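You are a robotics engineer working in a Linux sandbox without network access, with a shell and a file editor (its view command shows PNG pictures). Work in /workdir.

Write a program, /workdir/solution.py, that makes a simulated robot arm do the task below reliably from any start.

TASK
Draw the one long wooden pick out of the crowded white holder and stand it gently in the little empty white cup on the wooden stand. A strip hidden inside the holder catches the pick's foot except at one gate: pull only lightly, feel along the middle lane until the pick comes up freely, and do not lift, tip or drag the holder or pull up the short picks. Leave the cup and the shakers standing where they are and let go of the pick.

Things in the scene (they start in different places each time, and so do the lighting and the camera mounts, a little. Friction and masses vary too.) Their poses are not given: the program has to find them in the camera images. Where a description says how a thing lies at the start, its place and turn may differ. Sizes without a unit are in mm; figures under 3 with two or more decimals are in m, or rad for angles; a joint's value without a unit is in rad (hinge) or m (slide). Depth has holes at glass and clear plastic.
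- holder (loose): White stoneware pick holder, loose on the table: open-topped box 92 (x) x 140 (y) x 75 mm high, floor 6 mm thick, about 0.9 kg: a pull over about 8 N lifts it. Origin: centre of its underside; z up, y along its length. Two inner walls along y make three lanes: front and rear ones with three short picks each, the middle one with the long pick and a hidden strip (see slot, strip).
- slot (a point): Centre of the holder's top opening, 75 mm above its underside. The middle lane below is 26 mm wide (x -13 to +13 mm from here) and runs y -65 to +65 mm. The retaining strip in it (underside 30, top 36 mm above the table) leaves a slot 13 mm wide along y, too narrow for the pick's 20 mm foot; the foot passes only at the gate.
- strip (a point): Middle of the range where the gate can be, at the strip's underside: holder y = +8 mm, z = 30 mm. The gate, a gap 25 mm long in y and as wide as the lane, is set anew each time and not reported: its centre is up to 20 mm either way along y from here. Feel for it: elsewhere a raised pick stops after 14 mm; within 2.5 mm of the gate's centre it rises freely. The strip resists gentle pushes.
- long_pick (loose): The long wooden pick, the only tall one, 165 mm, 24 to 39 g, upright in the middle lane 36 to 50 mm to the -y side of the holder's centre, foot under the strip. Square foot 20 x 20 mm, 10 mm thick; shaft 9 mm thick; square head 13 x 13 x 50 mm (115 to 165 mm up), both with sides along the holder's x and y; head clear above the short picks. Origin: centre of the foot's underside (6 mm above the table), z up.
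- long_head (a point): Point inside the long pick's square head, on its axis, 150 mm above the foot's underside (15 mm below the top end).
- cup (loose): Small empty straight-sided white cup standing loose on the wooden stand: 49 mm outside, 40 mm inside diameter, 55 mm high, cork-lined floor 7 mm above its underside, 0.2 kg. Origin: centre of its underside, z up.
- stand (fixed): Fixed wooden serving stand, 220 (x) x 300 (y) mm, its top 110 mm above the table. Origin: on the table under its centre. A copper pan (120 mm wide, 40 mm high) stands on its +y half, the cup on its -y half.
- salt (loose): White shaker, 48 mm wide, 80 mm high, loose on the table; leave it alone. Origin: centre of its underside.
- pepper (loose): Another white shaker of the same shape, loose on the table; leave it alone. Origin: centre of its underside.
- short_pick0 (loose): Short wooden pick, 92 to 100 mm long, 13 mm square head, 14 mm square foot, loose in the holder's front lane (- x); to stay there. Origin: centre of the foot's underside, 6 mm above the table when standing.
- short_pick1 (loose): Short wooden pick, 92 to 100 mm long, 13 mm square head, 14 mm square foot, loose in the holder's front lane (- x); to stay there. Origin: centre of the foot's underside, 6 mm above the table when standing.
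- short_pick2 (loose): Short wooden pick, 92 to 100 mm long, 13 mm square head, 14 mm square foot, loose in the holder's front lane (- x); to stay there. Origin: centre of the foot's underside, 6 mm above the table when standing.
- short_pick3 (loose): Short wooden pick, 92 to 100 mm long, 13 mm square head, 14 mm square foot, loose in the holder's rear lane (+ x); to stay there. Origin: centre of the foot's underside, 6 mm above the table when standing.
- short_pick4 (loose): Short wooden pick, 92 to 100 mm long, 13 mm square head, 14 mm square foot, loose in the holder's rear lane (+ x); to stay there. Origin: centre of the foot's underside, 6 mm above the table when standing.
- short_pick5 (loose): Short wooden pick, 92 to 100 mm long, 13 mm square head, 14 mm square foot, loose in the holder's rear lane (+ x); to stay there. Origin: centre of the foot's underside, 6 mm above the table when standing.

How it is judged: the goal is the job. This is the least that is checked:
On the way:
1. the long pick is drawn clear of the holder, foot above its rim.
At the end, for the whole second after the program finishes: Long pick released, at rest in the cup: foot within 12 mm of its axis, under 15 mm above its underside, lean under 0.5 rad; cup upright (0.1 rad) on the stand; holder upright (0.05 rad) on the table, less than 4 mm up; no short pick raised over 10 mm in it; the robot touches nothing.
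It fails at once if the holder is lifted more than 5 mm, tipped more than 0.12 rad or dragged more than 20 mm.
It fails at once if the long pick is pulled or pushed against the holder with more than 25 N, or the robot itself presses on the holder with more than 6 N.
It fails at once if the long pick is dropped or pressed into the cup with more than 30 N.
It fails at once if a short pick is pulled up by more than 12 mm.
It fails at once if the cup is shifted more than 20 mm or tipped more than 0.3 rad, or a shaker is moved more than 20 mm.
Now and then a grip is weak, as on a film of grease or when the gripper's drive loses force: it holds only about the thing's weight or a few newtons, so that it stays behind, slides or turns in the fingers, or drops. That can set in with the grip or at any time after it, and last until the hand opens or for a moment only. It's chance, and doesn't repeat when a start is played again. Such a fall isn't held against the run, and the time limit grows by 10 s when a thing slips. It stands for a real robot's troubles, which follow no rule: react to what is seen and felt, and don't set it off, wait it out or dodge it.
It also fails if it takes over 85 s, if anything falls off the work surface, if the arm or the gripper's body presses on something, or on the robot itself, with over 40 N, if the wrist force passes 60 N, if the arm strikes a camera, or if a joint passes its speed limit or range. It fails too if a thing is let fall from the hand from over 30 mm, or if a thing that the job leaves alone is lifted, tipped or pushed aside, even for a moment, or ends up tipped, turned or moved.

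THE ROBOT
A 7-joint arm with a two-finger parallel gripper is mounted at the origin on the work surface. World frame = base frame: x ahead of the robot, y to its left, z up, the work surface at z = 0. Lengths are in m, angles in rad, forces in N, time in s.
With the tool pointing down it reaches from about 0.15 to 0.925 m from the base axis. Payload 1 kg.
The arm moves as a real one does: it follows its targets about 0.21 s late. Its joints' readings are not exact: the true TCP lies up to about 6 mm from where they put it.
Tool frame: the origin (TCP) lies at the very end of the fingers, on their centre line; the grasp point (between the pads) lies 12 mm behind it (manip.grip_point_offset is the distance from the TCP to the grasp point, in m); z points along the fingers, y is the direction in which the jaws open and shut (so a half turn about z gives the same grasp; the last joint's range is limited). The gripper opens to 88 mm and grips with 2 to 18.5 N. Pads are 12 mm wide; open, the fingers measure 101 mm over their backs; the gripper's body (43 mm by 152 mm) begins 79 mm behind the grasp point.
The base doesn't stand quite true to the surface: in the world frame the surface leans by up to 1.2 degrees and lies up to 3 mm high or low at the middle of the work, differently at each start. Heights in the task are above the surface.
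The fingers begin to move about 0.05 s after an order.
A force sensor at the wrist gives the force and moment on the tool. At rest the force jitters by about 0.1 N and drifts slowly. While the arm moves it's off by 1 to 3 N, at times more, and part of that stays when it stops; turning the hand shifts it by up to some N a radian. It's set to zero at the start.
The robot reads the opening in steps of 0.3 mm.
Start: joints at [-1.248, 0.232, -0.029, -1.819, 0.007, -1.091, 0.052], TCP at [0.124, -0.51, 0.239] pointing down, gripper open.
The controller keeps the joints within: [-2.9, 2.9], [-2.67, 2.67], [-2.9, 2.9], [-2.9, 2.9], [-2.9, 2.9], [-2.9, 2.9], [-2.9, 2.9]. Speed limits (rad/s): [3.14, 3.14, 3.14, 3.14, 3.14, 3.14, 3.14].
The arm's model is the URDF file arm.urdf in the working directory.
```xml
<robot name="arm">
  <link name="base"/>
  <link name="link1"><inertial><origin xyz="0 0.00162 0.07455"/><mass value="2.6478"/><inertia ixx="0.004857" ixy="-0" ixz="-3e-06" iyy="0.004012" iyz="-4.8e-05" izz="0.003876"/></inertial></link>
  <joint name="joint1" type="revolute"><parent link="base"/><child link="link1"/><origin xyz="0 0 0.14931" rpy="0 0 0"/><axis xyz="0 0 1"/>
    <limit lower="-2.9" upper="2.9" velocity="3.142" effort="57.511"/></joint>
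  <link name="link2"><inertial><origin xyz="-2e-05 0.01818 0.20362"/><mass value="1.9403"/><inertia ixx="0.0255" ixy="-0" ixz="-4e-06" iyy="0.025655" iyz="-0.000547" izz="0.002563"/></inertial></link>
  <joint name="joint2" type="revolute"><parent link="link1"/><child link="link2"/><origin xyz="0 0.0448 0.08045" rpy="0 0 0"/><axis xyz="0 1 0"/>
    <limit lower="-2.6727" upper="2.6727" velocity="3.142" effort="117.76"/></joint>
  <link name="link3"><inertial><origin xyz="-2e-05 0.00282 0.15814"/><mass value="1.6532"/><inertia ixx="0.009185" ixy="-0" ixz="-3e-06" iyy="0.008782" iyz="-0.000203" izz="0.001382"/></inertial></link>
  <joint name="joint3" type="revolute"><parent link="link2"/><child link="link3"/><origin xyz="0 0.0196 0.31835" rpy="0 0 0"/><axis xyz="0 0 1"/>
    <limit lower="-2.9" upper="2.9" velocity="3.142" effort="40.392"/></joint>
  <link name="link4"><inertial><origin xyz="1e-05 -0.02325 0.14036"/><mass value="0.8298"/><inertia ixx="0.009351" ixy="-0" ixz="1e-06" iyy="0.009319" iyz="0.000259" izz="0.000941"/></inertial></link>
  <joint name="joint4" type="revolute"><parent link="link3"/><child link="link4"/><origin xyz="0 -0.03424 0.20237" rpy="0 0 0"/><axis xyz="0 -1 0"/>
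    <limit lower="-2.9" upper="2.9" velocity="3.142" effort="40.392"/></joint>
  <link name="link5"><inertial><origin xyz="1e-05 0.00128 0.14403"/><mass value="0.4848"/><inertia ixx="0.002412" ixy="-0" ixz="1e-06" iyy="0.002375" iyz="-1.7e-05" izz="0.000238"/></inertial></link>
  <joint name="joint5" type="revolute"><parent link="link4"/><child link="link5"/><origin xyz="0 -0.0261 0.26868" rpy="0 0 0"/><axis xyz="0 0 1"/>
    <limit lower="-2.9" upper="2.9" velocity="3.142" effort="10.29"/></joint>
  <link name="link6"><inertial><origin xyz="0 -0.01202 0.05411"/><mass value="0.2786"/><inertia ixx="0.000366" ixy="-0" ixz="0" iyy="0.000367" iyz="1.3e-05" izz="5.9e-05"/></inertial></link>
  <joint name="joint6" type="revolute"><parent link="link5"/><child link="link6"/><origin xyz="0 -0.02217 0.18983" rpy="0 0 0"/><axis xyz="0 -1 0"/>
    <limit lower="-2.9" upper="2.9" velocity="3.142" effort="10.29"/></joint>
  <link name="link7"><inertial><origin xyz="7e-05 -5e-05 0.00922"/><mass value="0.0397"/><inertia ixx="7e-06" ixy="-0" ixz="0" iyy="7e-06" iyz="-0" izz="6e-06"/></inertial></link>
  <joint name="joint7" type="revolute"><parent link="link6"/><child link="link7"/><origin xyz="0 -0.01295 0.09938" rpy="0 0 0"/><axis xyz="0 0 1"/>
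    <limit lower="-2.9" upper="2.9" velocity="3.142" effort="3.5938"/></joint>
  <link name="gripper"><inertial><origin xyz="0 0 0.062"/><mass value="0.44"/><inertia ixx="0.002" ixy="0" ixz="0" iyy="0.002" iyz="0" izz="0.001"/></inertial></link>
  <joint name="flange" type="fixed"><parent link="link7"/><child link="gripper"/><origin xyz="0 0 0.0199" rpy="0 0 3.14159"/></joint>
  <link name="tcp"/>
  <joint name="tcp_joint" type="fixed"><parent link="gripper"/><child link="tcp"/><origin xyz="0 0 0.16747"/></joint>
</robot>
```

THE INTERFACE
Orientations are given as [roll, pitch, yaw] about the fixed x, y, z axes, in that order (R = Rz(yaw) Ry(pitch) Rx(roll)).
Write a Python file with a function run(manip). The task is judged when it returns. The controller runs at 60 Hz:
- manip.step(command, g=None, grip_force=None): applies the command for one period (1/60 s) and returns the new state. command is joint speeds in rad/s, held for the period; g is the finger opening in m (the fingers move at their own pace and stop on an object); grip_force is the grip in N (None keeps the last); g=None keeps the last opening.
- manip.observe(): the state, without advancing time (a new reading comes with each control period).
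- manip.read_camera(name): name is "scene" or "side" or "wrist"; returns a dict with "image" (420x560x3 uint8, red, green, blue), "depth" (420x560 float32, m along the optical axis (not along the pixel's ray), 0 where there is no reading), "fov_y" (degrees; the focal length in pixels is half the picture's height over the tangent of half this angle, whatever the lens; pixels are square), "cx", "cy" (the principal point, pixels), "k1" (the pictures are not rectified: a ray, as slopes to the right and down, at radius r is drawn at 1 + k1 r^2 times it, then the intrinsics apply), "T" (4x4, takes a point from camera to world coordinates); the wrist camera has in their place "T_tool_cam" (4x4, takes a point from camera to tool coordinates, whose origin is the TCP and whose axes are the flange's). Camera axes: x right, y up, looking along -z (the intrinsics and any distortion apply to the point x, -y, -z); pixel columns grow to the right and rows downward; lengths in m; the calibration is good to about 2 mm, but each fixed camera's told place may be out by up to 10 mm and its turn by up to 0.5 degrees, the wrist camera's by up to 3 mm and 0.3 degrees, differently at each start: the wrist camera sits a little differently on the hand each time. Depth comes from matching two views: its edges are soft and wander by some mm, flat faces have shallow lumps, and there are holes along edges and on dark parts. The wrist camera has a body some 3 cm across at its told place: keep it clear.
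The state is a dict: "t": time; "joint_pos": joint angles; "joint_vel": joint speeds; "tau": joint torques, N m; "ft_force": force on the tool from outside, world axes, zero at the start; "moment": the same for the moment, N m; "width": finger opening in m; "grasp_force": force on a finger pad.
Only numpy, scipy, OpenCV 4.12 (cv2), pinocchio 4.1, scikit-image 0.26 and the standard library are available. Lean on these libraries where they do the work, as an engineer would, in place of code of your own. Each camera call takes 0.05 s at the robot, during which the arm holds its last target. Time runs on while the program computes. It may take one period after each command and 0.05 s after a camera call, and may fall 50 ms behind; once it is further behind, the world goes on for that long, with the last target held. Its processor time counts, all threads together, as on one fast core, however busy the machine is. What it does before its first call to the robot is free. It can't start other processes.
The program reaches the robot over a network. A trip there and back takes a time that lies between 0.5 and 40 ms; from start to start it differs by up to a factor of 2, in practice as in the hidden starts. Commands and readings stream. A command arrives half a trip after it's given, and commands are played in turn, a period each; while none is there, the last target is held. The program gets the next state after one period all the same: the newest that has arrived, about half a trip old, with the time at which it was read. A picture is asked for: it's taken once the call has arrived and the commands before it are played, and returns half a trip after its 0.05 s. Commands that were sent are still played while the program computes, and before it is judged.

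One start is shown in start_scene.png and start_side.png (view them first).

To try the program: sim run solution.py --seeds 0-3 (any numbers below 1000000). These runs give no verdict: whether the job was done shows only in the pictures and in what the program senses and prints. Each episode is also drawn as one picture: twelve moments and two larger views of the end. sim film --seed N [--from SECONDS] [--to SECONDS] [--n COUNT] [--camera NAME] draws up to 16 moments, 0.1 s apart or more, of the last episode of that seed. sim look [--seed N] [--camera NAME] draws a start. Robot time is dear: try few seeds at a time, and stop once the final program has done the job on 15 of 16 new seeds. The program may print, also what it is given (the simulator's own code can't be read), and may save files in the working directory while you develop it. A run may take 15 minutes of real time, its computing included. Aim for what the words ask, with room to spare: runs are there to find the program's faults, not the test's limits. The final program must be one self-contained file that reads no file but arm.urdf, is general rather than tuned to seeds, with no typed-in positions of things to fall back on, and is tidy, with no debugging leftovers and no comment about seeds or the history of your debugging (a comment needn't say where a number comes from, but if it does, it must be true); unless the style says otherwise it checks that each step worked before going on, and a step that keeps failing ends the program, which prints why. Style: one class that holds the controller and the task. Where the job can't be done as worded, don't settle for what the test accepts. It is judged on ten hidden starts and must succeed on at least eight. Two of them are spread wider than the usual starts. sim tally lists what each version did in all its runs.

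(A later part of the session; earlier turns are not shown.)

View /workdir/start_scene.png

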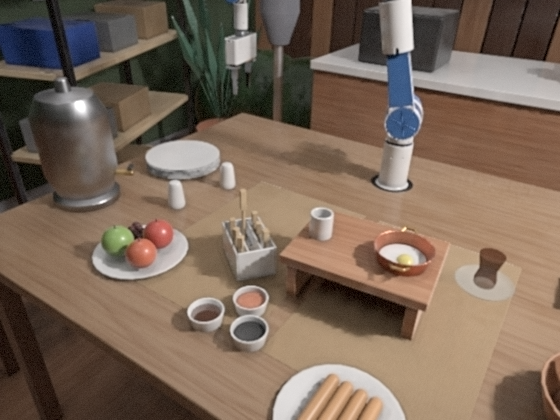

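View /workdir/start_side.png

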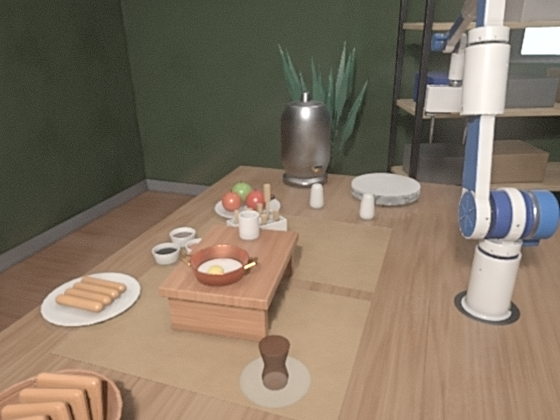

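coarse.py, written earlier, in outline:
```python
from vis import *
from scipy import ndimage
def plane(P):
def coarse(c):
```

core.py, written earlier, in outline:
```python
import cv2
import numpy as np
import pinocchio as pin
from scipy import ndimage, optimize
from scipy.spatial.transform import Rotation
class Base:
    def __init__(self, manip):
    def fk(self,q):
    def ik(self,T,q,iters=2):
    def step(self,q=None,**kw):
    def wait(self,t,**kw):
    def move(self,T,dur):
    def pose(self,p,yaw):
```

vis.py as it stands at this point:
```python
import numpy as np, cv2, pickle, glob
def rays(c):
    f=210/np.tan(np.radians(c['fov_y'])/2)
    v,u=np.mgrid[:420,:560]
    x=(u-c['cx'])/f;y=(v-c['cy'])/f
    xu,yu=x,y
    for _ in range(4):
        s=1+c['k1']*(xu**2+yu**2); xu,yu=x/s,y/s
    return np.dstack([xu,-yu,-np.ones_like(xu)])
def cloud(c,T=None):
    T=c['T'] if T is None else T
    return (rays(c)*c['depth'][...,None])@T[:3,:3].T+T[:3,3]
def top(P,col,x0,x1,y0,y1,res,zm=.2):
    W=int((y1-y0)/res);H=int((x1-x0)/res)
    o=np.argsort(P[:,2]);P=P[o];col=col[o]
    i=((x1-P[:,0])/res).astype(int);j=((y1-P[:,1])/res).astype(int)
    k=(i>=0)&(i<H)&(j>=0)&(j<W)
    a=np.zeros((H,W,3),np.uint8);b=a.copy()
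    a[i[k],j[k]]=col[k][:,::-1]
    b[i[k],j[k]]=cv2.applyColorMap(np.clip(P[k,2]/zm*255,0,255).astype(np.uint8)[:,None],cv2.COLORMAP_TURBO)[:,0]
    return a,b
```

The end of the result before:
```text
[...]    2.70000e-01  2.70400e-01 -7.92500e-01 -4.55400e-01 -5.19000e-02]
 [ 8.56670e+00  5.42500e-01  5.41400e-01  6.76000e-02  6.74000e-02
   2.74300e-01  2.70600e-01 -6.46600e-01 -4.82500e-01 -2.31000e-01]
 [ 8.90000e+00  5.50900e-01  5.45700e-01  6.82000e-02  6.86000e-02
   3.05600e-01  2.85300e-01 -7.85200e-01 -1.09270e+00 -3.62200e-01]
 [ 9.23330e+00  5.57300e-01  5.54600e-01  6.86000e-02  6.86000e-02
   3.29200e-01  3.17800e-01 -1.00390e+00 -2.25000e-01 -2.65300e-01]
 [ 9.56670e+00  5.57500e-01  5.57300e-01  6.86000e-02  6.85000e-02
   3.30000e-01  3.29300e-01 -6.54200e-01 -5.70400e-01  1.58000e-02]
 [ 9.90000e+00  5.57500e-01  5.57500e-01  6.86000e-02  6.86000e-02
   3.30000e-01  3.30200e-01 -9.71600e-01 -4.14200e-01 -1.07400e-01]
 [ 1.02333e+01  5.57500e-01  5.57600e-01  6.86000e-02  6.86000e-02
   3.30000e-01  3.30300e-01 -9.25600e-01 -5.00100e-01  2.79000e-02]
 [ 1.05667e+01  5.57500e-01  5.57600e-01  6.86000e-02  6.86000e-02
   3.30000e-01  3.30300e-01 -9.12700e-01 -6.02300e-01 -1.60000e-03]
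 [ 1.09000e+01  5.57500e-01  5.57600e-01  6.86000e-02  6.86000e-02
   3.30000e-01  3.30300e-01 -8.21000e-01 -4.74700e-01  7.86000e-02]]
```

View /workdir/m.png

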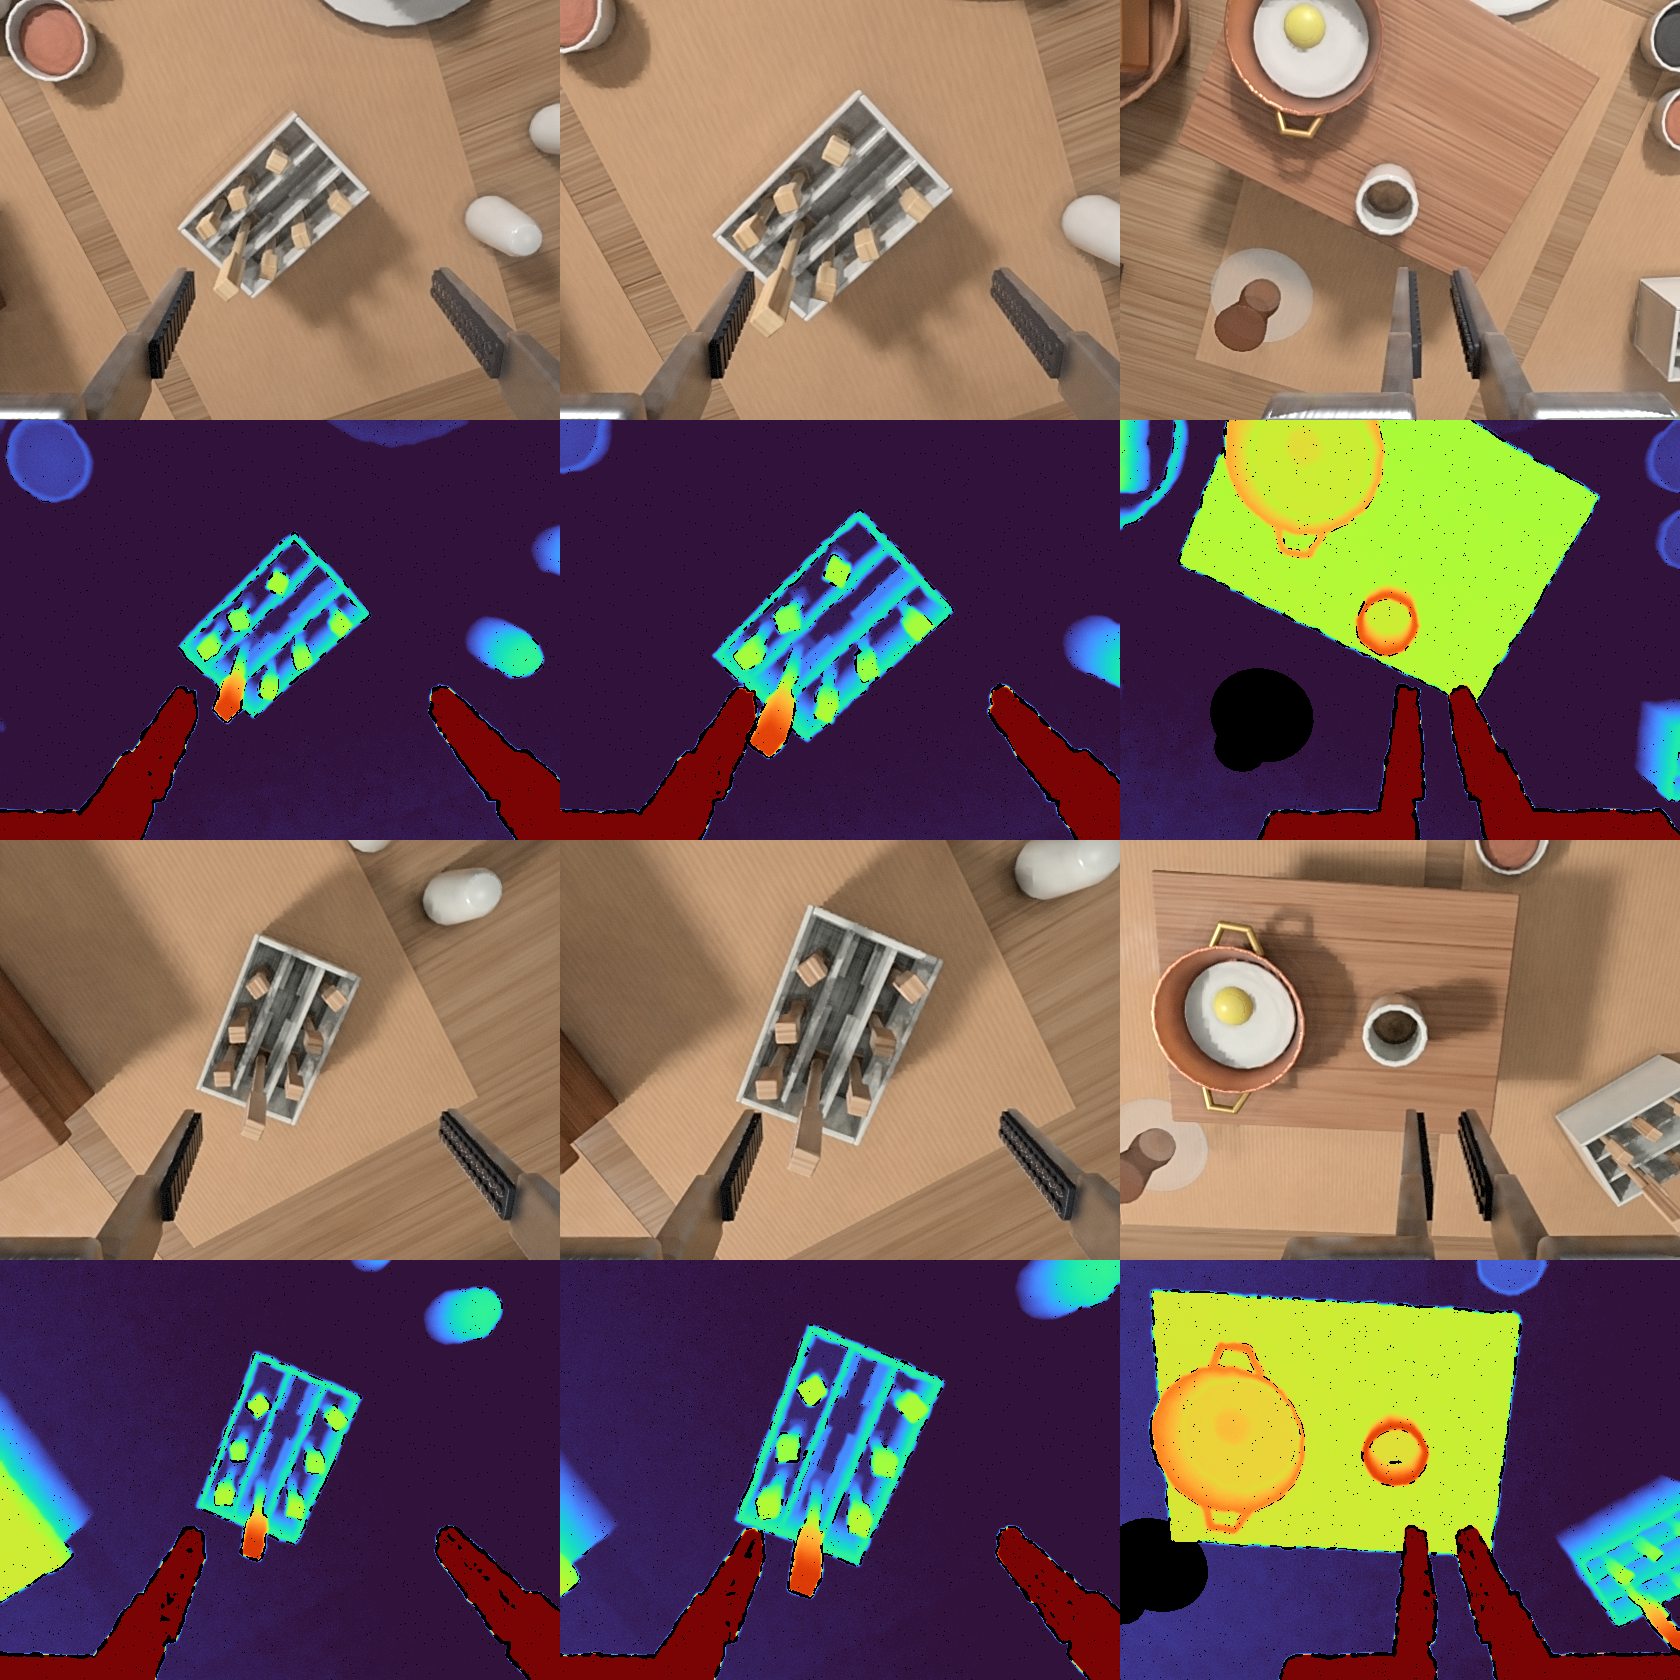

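```bash
cd /workdir; python -c "
from coarse import *
rows=[]
for f in sorted(glob.glob('d/w*')):
    o=pickle.load(open(f,'rb'));_,hc,cc,_,_=coarse(o['scene'])
    r=[]
    for k in ('h1','h2','c1'):
        c=o[k];P=cloud(c);m=c['depth']>.16 if k!='c1' else c['depth']>.19;P=P[m];col=c['image'][m]
        if k!='c1': pl=plane(P);print(pl)
        P[:,2]-=P[:,:2]@pl[:2]+pl[2]
        ce=hc if k!='c1' else cc
        Q=P.copy();Q[:,2]-=.04 if k!='c1' else .1
        a,b=top(Q,col,ce[0]-.1,ce[0]+.1,ce[1]-.1,ce[1]+.1,.0008,.07)
        r+=[a[:249,:249],b[:249,:249]]
        near=np.linalg.norm(P[:,:2]-ce,axis=1)<(.08 if k!='c1' else .04)
        print(k,np.percentile(P[near,2],[99,99.9]), np.histogram(P[near,2],np.arange(.06,.082,.002) if k!='c1' else np.arange(.15,.172,.002))[0])
    rows.append(np.hstack(r))
cv2.imwrite('m.png',cv2.resize(np.vstack(rows),None,fx=1.3,fy=1.3))
c=o['h1'];P=cloud(c,c['T_tool_cam']);m=(c['depth']>0)&(c['depth']<.19)
for f in sorted(glob.glob('d/w*')):
  o=pickle.load(open(f,'rb'))
  for k in ('h1','c2'):
    c=o[k];P=cloud(c,c['T_tool_cam']);P=P[(c['depth']>0)&(c['depth']<.175)]
    for sg in(-1,1):
        Q=P[(P[:,1]*sg>0)&(P[:,2]>-.02)&(P[:,2]<-.005)];print(k,sg,np.percentile(Q[:,:2]*1000,[5,50,95],axis=0).T.round(1).tolist())
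"
```

View /workdir/m.png

```text
[-0.01811817  0.00315407  0.00678776]
h1 [0.24207149 0.27451384] [314 378 470 632 695 468 627 221  77  82  74]
[-0.01848226  0.00282193  0.00716477]
h2 [0.17095935 0.20327432] [ 490  557  634  918 1280  645 1110  655  144  145  126]
c1 [0.16338291 0.16414362] [130 150 142 165 234 420 579  14   0   0]
[0.00120674 0.01815288 0.00344764]
h1 [0.24090954 0.27121249] [384 410 483 714 688 542 816 264  76  76  89]
[0.00100893 0.01797215 0.00356328]
h2 [0.17062552 0.19971278] [ 527  630  683 1017 1294  760 1557  824  131  112  131]
c1 [0.16255131 0.1633656 ] [160 131 164 187 290 687 265   0   0   0]
[ 0.00216129  0.01530302 -0.00162184]
h1 [0.25544308 0.27769333] [371 434 501 765 638 603 682 226  86  76  80]
[ 0.00211465  0.01546734 -0.00169593]
h2 [0.17035529 0.20631877] [ 475  549  689  991 1159  742 1352  581  111  132  126]
c1 [0.1641989  0.16497261] [139 145 151 154 230 321 731 152   0   0]
h1 -1 [[-11.7, 4.3, 5.6], [-58.9, -48.9, -46.9]]
h1 1 [[-9.4, 3.4, 5.6], [40.8, 41.9, 53.3]]
c2 -1 [[-17.7, 5.4, 6.3], [-16.9, -13.0, -9.4]]
c2 1 [[-14.7, 4.8, 5.7], [3.7, 6.1, 13.8]]
h1 -1 [[-10.7, 4.3, 5.4], [-54.1, -46.1, -43.9]]
h1 1 [[-7.9, 2.6, 5.4], [43.3, 44.5, 53.9]]
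c2 -1 [[-2.9, 5.2, 5.8], [-13.2, -10.2, -6.5]]
c2 1 [[-16.1, 4.6, 5.4], [6.4, 9.1, 14.4]]
h1 -1 [[-17.0, 4.1, 5.1], [-54.7, -46.4, -44.3]]
h1 1 [[-9.3, 2.5, 5.2], [42.7, 43.8, 54.7]]
c2 -1 [[-14.6, 4.4, 5.4], [-14.2, -10.6, -6.7]]
c2 1 [[-10.1, 4.0, 4.9], [5.6, 7.8, 13.5]]
```

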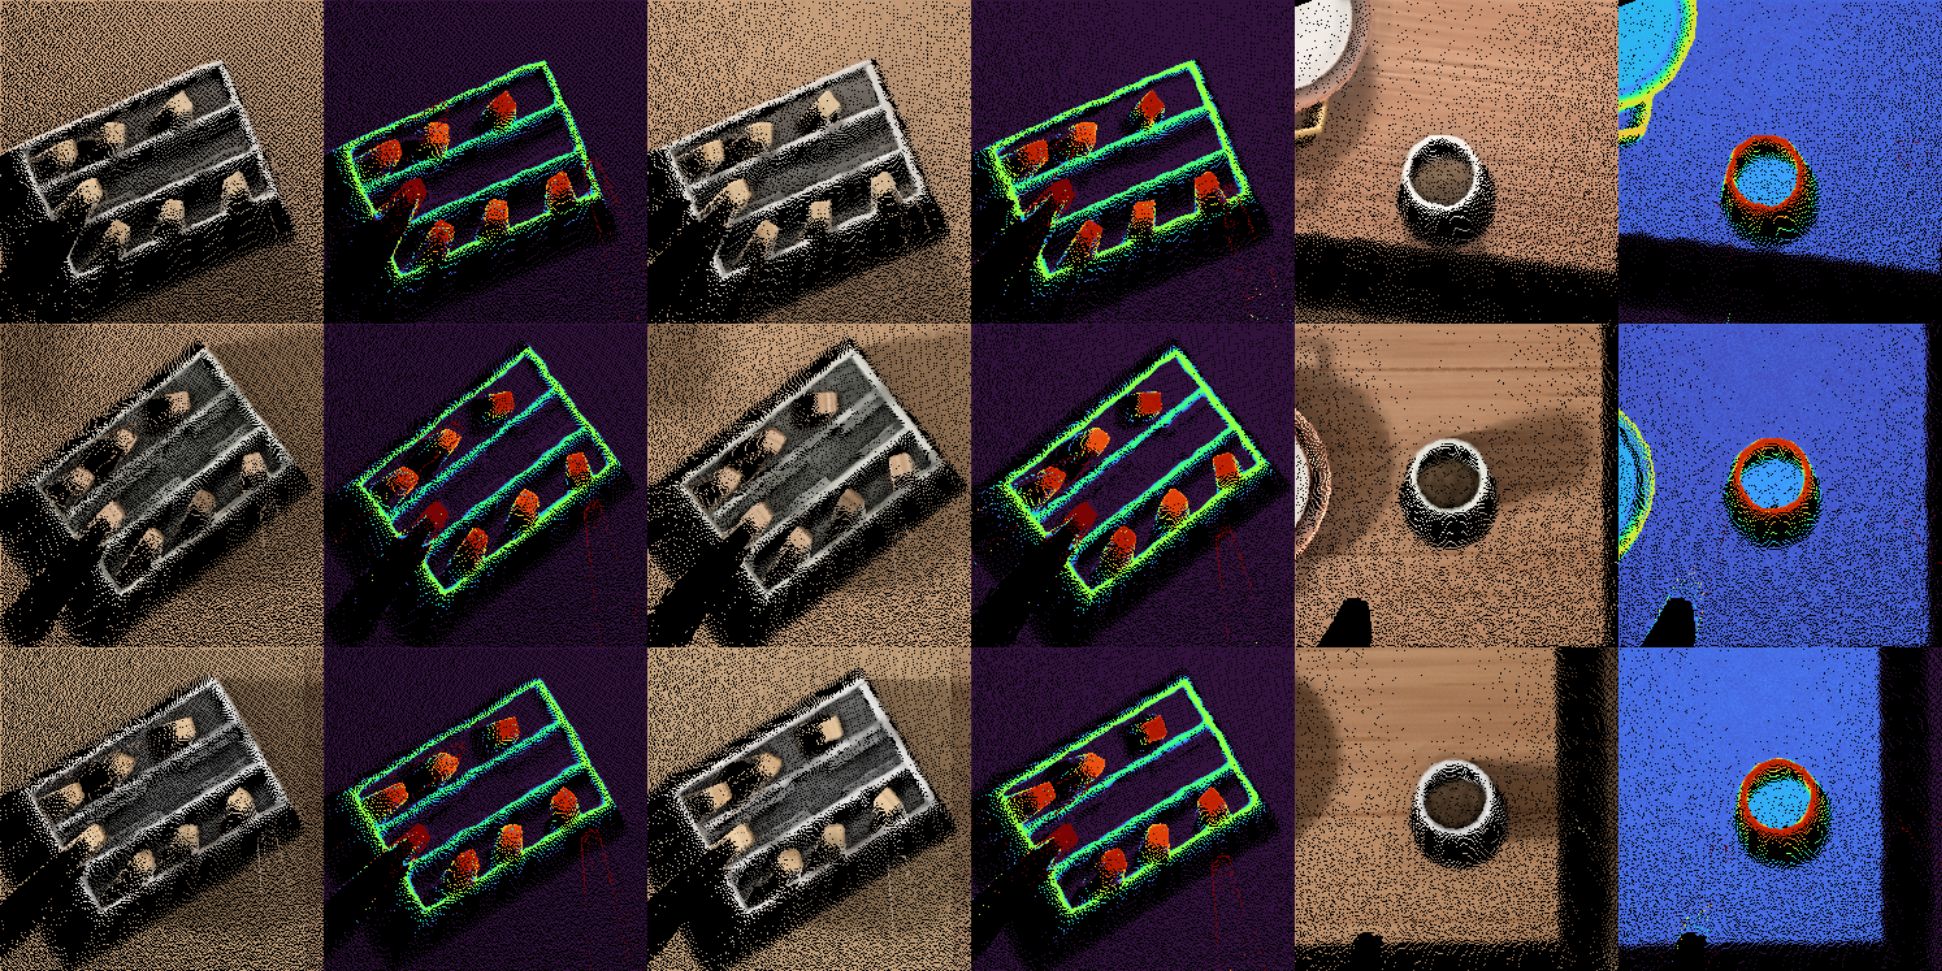

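```bash
cd /workdir; cat > fine.py <<'E'
from coarse import *
from scipy import optimize
def free_points(c):
    Q=cloud(c,c['T_tool_cam']); ok=c['depth']>0
    hand=ndimage.maximum_filter(ok&(Q[...,2]<.004),7)
    m=ok&~hand
    return cloud(c)[m],cv2.cvtColor(c['image'],cv2.COLOR_RGB2HSV)[...,1][m]
def frame(pl):
    n=np.r_[-pl[:2],1];n/=np.linalg.norm(n);x=np.cross([0,1,0],n);x/=np.linalg.norm(x)
    F=np.eye(4);F[:3,:3]=np.c_[x,np.cross(n,x),n];F[2,3]=pl[2];return F
def holder(c,hc):
    P,sat=free_points(c);F=frame(plane(P));P=(P-F[:3,3])@F[:3,:3]
    near=np.linalg.norm(P[:,:2]-hc,axis=1)<.13
    R=P[near&(np.abs(P[:,2]-.075)<.0045)&(sat<60)][:,:2]-hc
    best=(0,)
    for a in np.radians(np.arange(0,180,2)):
        U=R@np.array([[np.cos(a),-np.sin(a)],[np.sin(a),np.cos(a)]]);sc=0;mid=[]
        for k,half in enumerate((43,67)):
            H=ndimage.uniform_filter1d(np.bincount((U[:,k]*1000+200).astype(int),minlength=400).astype(float),5)
            s=np.sqrt(H[:-2*half]*H[2*half:]);sc+=s.max();mid.append((s.argmax()+half-199.5)/1000)
        if sc>best[0]:best=(sc,a,*mid)
    def res(x):
        a=x[0];U=np.abs(R@np.array([[np.cos(a),-np.sin(a)],[np.sin(a),np.cos(a)]])-x[1:])-[.0435,.0675]
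        return U.max(1)
    r=optimize.least_squares(res,best[1:],loss='cauchy',f_scale=.002);a=r.x[0]
    ax=np.array([[np.cos(a),-np.sin(a)],[np.sin(a),np.cos(a)]]);ce=hc+ax@r.x[1:]
    U=(P[:,:2]-ce)@ax
    k=(np.abs(U)<[.03,.08]).all(1)&(P[:,2]>.13)&(P[:,2]<.19);Hd=P[k];tp=np.percentile(Hd[:,2],90);t=Hd[np.abs(Hd[:,2]-tp)<.002]
    u=(t[:,:2]-ce)@ax; head=np.percentile(u,[5,95],axis=0).mean(0)
    if head[1]>0:a+=np.pi;head=-head
    G=np.eye(4);G[:2,:2]=[[np.cos(a),-np.sin(a)],[np.sin(a),np.cos(a)]];G[:2,3]=ce
    print('holder',ce.round(4),np.degrees(a).round(2),'inl',(np.abs(r.fun)<.003).mean().round(2),len(R),'head',head.round(4),np.median(t[:,2]).round(4),np.ptp(np.percentile(u,[5,95],axis=0),axis=0).round(4))
    return F@G,np.r_[head,np.median(t[:,2])]
if __name__=='__main__':
  for f in sorted(glob.glob('d/w*')):
    o=pickle.load(open(f,'rb'));_,hc,cc,_,_=coarse(o['scene'])
    for k in('h1','h2'):holder(o[k],hc)
E
python fine.py
cat > t2.py <<'E'
import sys; sys.path.insert(0,'/workdir')
from core import *
from fine import *
import time
def run(manip):
    b=Base(manip); o={}
    o['scene']=b.look('scene'); pl,hc,cc,_,_=coarse(o['scene'])
    def view(p,zt,z,yaw):
        T=b.pose([0,0,z],yaw); C=T@b.look('wrist')['T_tool_cam']; d=-C[:3,2]; hit=C[:3,3]+d*(zt-C[2,3])/d[2]
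        T[:2,3]=p-hit[:2]; return T
    b.move(view(hc,.075,.26,-.5),2.0); b.wait(.6); o['h1']=b.look('wrist')
    H,head=holder(o['h1'],hc)
    yaw=0 if H[0,0]>0 else np.pi
    def at(y,z): return H@b.pose([head[0],y,z],yaw)
    b.move(at(0,.21),1.5); b.wait(.6); o['h2']=b.look('wrist')
    H,head=holder(o['h2'],hc); y=head[1]
    b.step(g=.035);b.move(at(y,.19),1); b.wait(.6); o['h3']=b.look('wrist')
    z=head[2]-.035
    b.move(at(y,z),1); b.wait(.5);o['g0']=b.look('wrist'); b.wait(1,g=0,grip_force=15); o['g1']=b.look('wrist'); o['n0']=len(b.log)
    b.move(at(y,z+.010),.7); b.wait(.6); z+=.01
    f0=np.mean(b.log[-10:],0)[9]
    for i in range(300):
        z+=.002/60; b.step(b.ik(at(y,z),b.q))
        if f0-np.mean(b.log[-3:],0)[9]>2.5:break
    b.wait(1); print('z',z-head[2]+.035); o['g2']=b.look('wrist')
    b.move(at(y,z-.003),.3); b.wait(.5)
    for i in range(3):
        y+=.004; b.move(at(y,z-.003),.3); b.wait(.2);b.move(at(y,z),.4); b.wait(.5); b.move(at(y,z-.003),.2)
    b.wait(.5)
    o['log']=np.array(b.log); o['H']=H
    pickle.dump(o,open(f'd/p{time.time_ns()}.pkl','wb'))
E
sim run t2.py --seeds 3-4
```

```text
holder [ 0.517  -0.1431] 203.03 inl 0.89 1444 head [-0.0004 -0.0381] 0.1703 [0.0094 0.0098]
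holder [ 0.5167 -0.1431] 203.08 inl 0.92 2641 head [-0.0001 -0.038 ] 0.1704 [0.0097 0.0105]
holder [ 0.4258 -0.1965] 217.9 inl 0.96 1533 head [-0.0001 -0.0411] 0.1701 [0.009  0.0099]
holder [ 0.4253 -0.1962] 217.69 inl 0.96 3045 head [ 0.0005 -0.0408] 0.1701 [0.0095 0.0104]
holder [ 0.4806 -0.2434] 210.79 inl 0.84 1557 head [-0.0001 -0.0471] 0.1696 [0.0085 0.0102]
holder [ 0.4802 -0.243 ] 210.84 inl 0.86 2883 head [-0.0003 -0.0467] 0.1696 [0.0096 0.0108]
seed 3: ran (23.22 s, 0.31 s of it while the program computed)
  peaks (forces smoothed over 0.04 s; joint_speed as a share of its limit): {'wrist_N': 6.93, 'joint_speed': 0.58}
  printed:
    holder [ 0.5185 -0.2499] 244.43 inl 0.96 1736 head [-0.0003 -0.0428] 0.1699 [0.0086 0.0094]
    holder [ 0.5152 -0.2471] 244.25 inl 0.92 2628 head [-0.0002 -0.0429] 0.1697 [0.0105 0.0096]
    z 0.017966666666665798
seed 4: ran (21.54 s, 0.18 s of it while the program computed)
  peaks (forces smoothed over 0.04 s; joint_speed as a share of its limit): {'wrist_N': 7.22, 'joint_speed': 0.29}
  printed:
    holder [ 0.5125 -0.0711] 201.97 inl 0.93 1422 head [-0.0004 -0.0383] 0.1701 [0.0094 0.0099]
    holder [ 0.5115 -0.0686] 201.93 inl 0.93 2792 head [-0.0002 -0.0383] 0.1702 [0.0098 0.0096]
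    z 0.01486666666666614
seed 3 drawn, picture: /workdir/pics/film_9_3.png
seed 4 drawn, picture: /workdir/pics/film_9_4.png
2 run
```

```bash
cd /workdir; cat > plot.py <<'E'
import numpy as np,cv2
def plot(t,series,W=1700,H=200):
    out=[]
    for name,ys in series:
        im=np.full((H,W,3),255,np.uint8);ys=np.atleast_2d(ys);lo,hi=ys.min(),ys.max()+1e-9
        for s in np.arange(np.ceil(t[0]),t[-1]):
            x=int((s-t[0])/(t[-1]-t[0])*W);cv2.line(im,(x,0),(x,H),(220,220,220));cv2.putText(im,'%d'%s,(x,H-3),0,.4,(0,0,0))
        for v in np.linspace(lo,hi,5):
            y=int(H-12-(v-lo)/(hi-lo)*(H-24));cv2.line(im,(0,y),(W,y),(220,220,220));cv2.putText(im,'%.2f'%v,(0,y),0,.4,(0,0,0))
        for y,c in zip(ys,[(0,0,255),(0,150,0),(255,0,0)]):
            cv2.polylines(im,[np.c_[(t-t[0])/(t[-1]-t[0])*W,H-12-(y-lo)/(hi-lo)*(H-24)].astype(np.int32)],False,c)
        cv2.putText(im,name,(100,14),0,.5,(0,0,0));out.append(im)
    return np.vstack(out)
E
python -c "
from vis import *;from plot import *
im=[];rows=[]
for f in sorted(glob.glob('d/p*')):
    o=pickle.load(open(f,'rb'));L=o['log'][o['n0']-70:];H=o['H']
    a=(L[:,1:4]-H[:3,3])@H[:3,:3]*1000;b=(L[:,4:7]-H[:3,3])@H[:3,:3]*1000
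    im.append(plot(L[:,0],[('z',[a[:,2],b[:,2]]),('F',(L[:,7:10]@H[:3,:3]).T),('grip',[L[:,14],np.minimum(L[:,13]*1000,20)])]))
    r1=[];r2=[]
    for k in ('h2','g0','g1'):
        c=o[k];P=cloud(c)
        z=cv2.applyColorMap(np.clip(P[...,2]/.2*255,0,255).astype(np.uint8),cv2.COLORMAP_TURBO);z[c['depth']==0]=0
        r1.append(c['image'][...,::-1]);r2.append(z)
    rows+=[np.hstack(r1),np.hstack(r2)]
cv2.imwrite('m2.png',np.vstack(rows[:3]))
cv2.imwrite('m.png',np.vstack(im))"
```

View /workdir/m.png

View /workdir/m2.png

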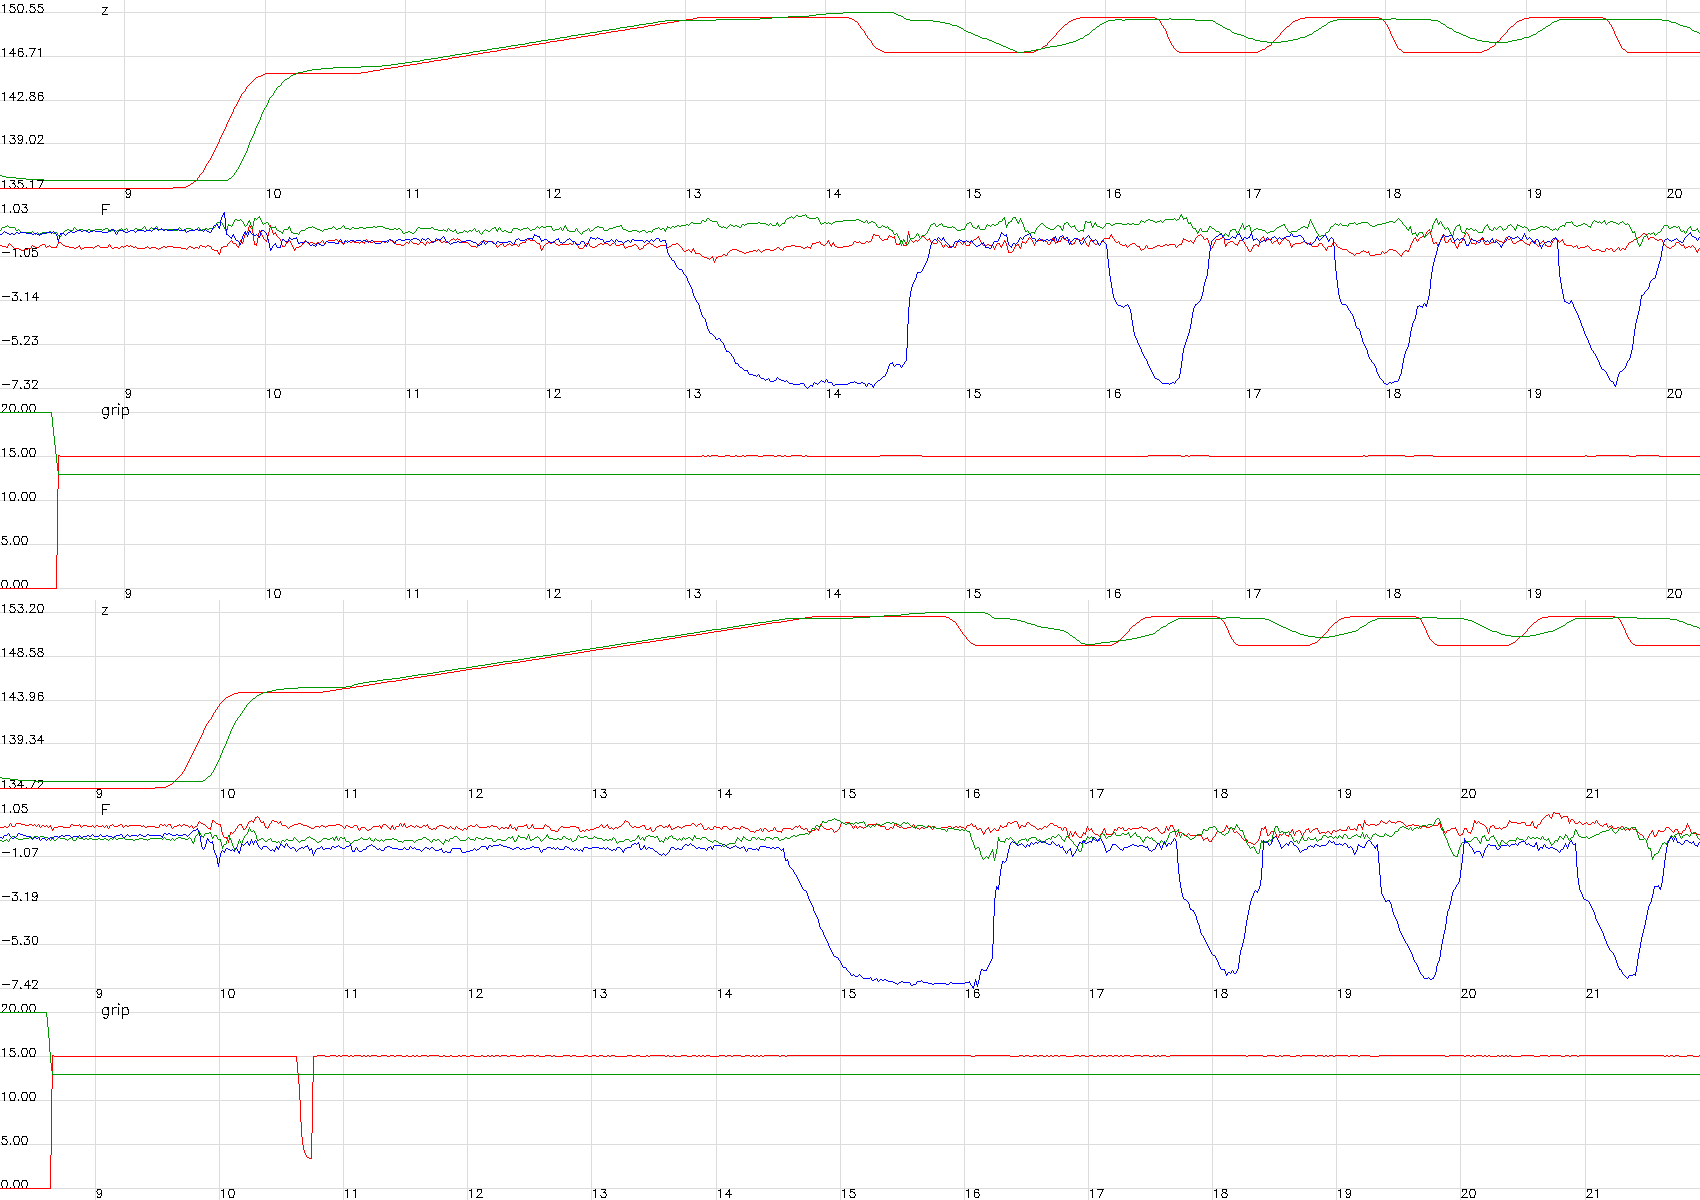

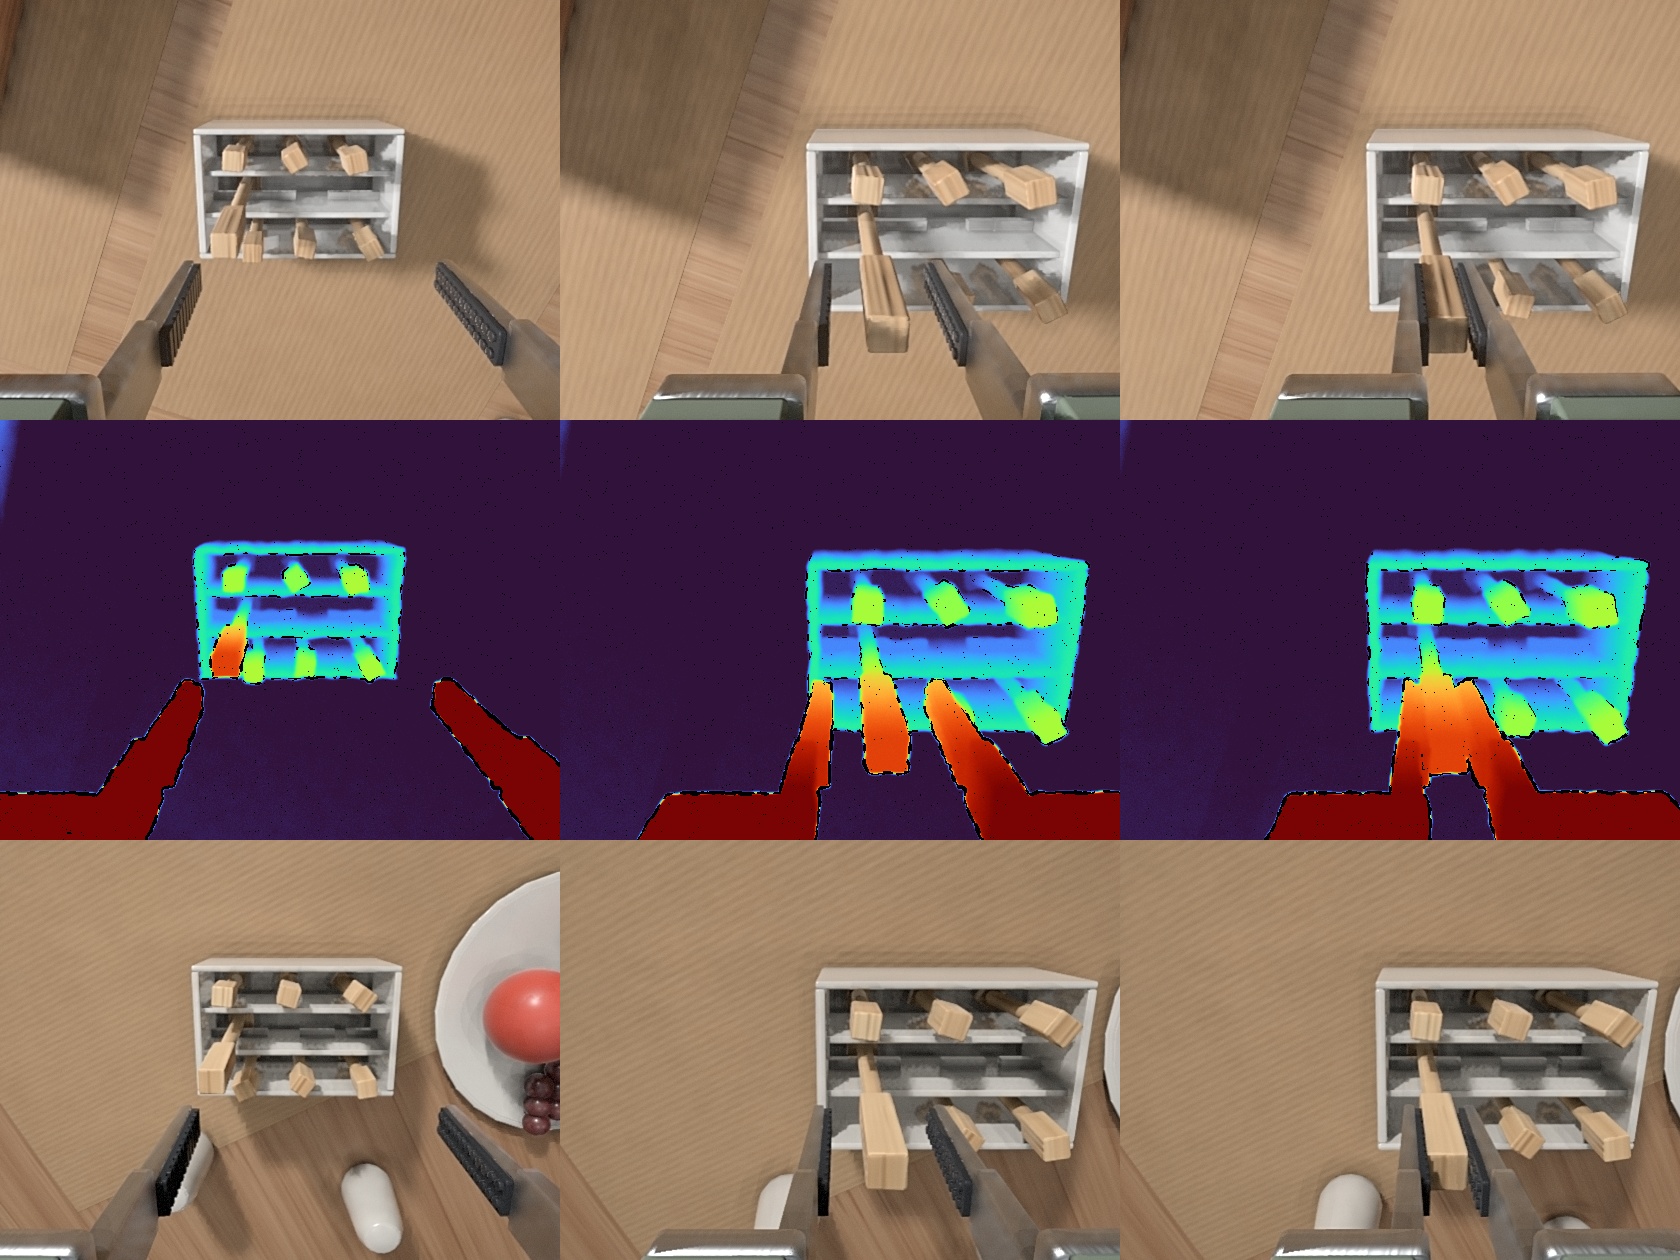

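```bash
cd /workdir; cat > pf.py <<'E'
from fine import *
from scipy.spatial.transform import Rotation as Ro
import time
B=np.array([[.005,.01,.005],[.0625,.0045,.0525],[.14,.0065,.025]])
def sdf(p):
    side=np.abs(p[:,:2]).max(1)[:,None]-B[:,1]; along=np.abs(p[:,2:]-B[:,0])-B[:,2]
    return np.maximum(side,along).min(1)
def loc(T,P): return (P-T[:3,3])@T[:3,:3]
def fit(P,T,free):
    piv=np.array([0,0,.14])
    def pose(x):
        d=np.zeros(6);d[free]=x;D=np.eye(4);D[:3,:3]=Ro.from_rotvec(d[3:]*10).as_matrix();D[:3,3]=d[:3]+piv-D[:3,:3]@piv;return T@D
    x=np.zeros(len(free))
    for s in(.003,.001):
        r=optimize.least_squares(lambda x:sdf(loc(pose(x),P)),x,loss='cauchy',f_scale=s,x_scale=.001,max_nfev=20,ftol=1e-4);x=r.x
    return pose(x),(np.abs(r.fun)<.0015).mean()
np.set_printoptions(precision=4,suppress=True)
ims=[]
for f in sorted(glob.glob('d/p*')):
    o=pickle.load(open(f,'rb'));H=o['H']
    for k in('h1','h2','h3'):
        P=loc(H,free_points(o[k])[0]);P=P[(np.abs(P[:,:2])<.07).all(1)&(P[:,2]>.112)]
        t=P[P[:,2]>np.percentile(P[:,2],85)].mean(0);T=np.eye(4);T[:3,3]=t-[0,0,.165];t0=time.time()
        T,q=fit(P,T,[0,1,2,3,4,5]);print(k,len(P),T[:3,3],T[:3,3]+.165*T[:3,2],np.degrees(Ro.from_matrix(T[:3,:3]).as_rotvec()),q,time.time()-t0)
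    for k in('g1','g2'):
        c=o[k];Q=cloud(c,c['T_tool_cam'])[c['depth']>0];Q=Q[(np.abs(Q[:,1])<.003)&(np.abs(Q[:,0])<.05)&(Q[:,2]<.14)]
        im=np.zeros((300,800,3),np.uint8);im[((Q[:,0]+.05)*3000).astype(int),((Q[:,2]+.1)*3000).astype(int)]=255;ims.append(im)
cv2.imwrite('m.png',np.vstack(ims))
E
python pf.py
```

View /workdir/m.png

```text
h1 1000 [-0.0018 -0.0372  0.0051] [ 0.0012 -0.0369  0.1701] [-0.0857  1.0397  1.003 ] 0.904 0.0479428768157959
h2 1416 [ 0.0012 -0.0379  0.0052] [ 0.001  -0.0393  0.1702] [ 0.4628 -0.0897 -0.9162] 0.9456214689265536 0.05680441856384277
h3 1682 [ 0.0019 -0.038   0.0051] [ 0.0007 -0.038   0.1701] [-0.0142 -0.391   1.5029] 0.9435196195005945 0.06194472312927246
h1 897 [-0.0034 -0.0418  0.0047] [ 0.0028 -0.04    0.1695] [-0.683   2.1371 -3.2647] 0.8818283166109253 0.06463503837585449
h2 1429 [ 0.0021 -0.0411  0.0048] [ 0.0009 -0.0441  0.1698] [ 1.0457 -0.4125 -1.3893] 0.9440167949615116 0.05584239959716797
h3 1714 [ 0.001  -0.0404  0.0047] [ 0.0005 -0.043   0.1697] [ 0.9123 -0.1347 -1.1157] 0.9241540256709452 0.0800924301147461
```

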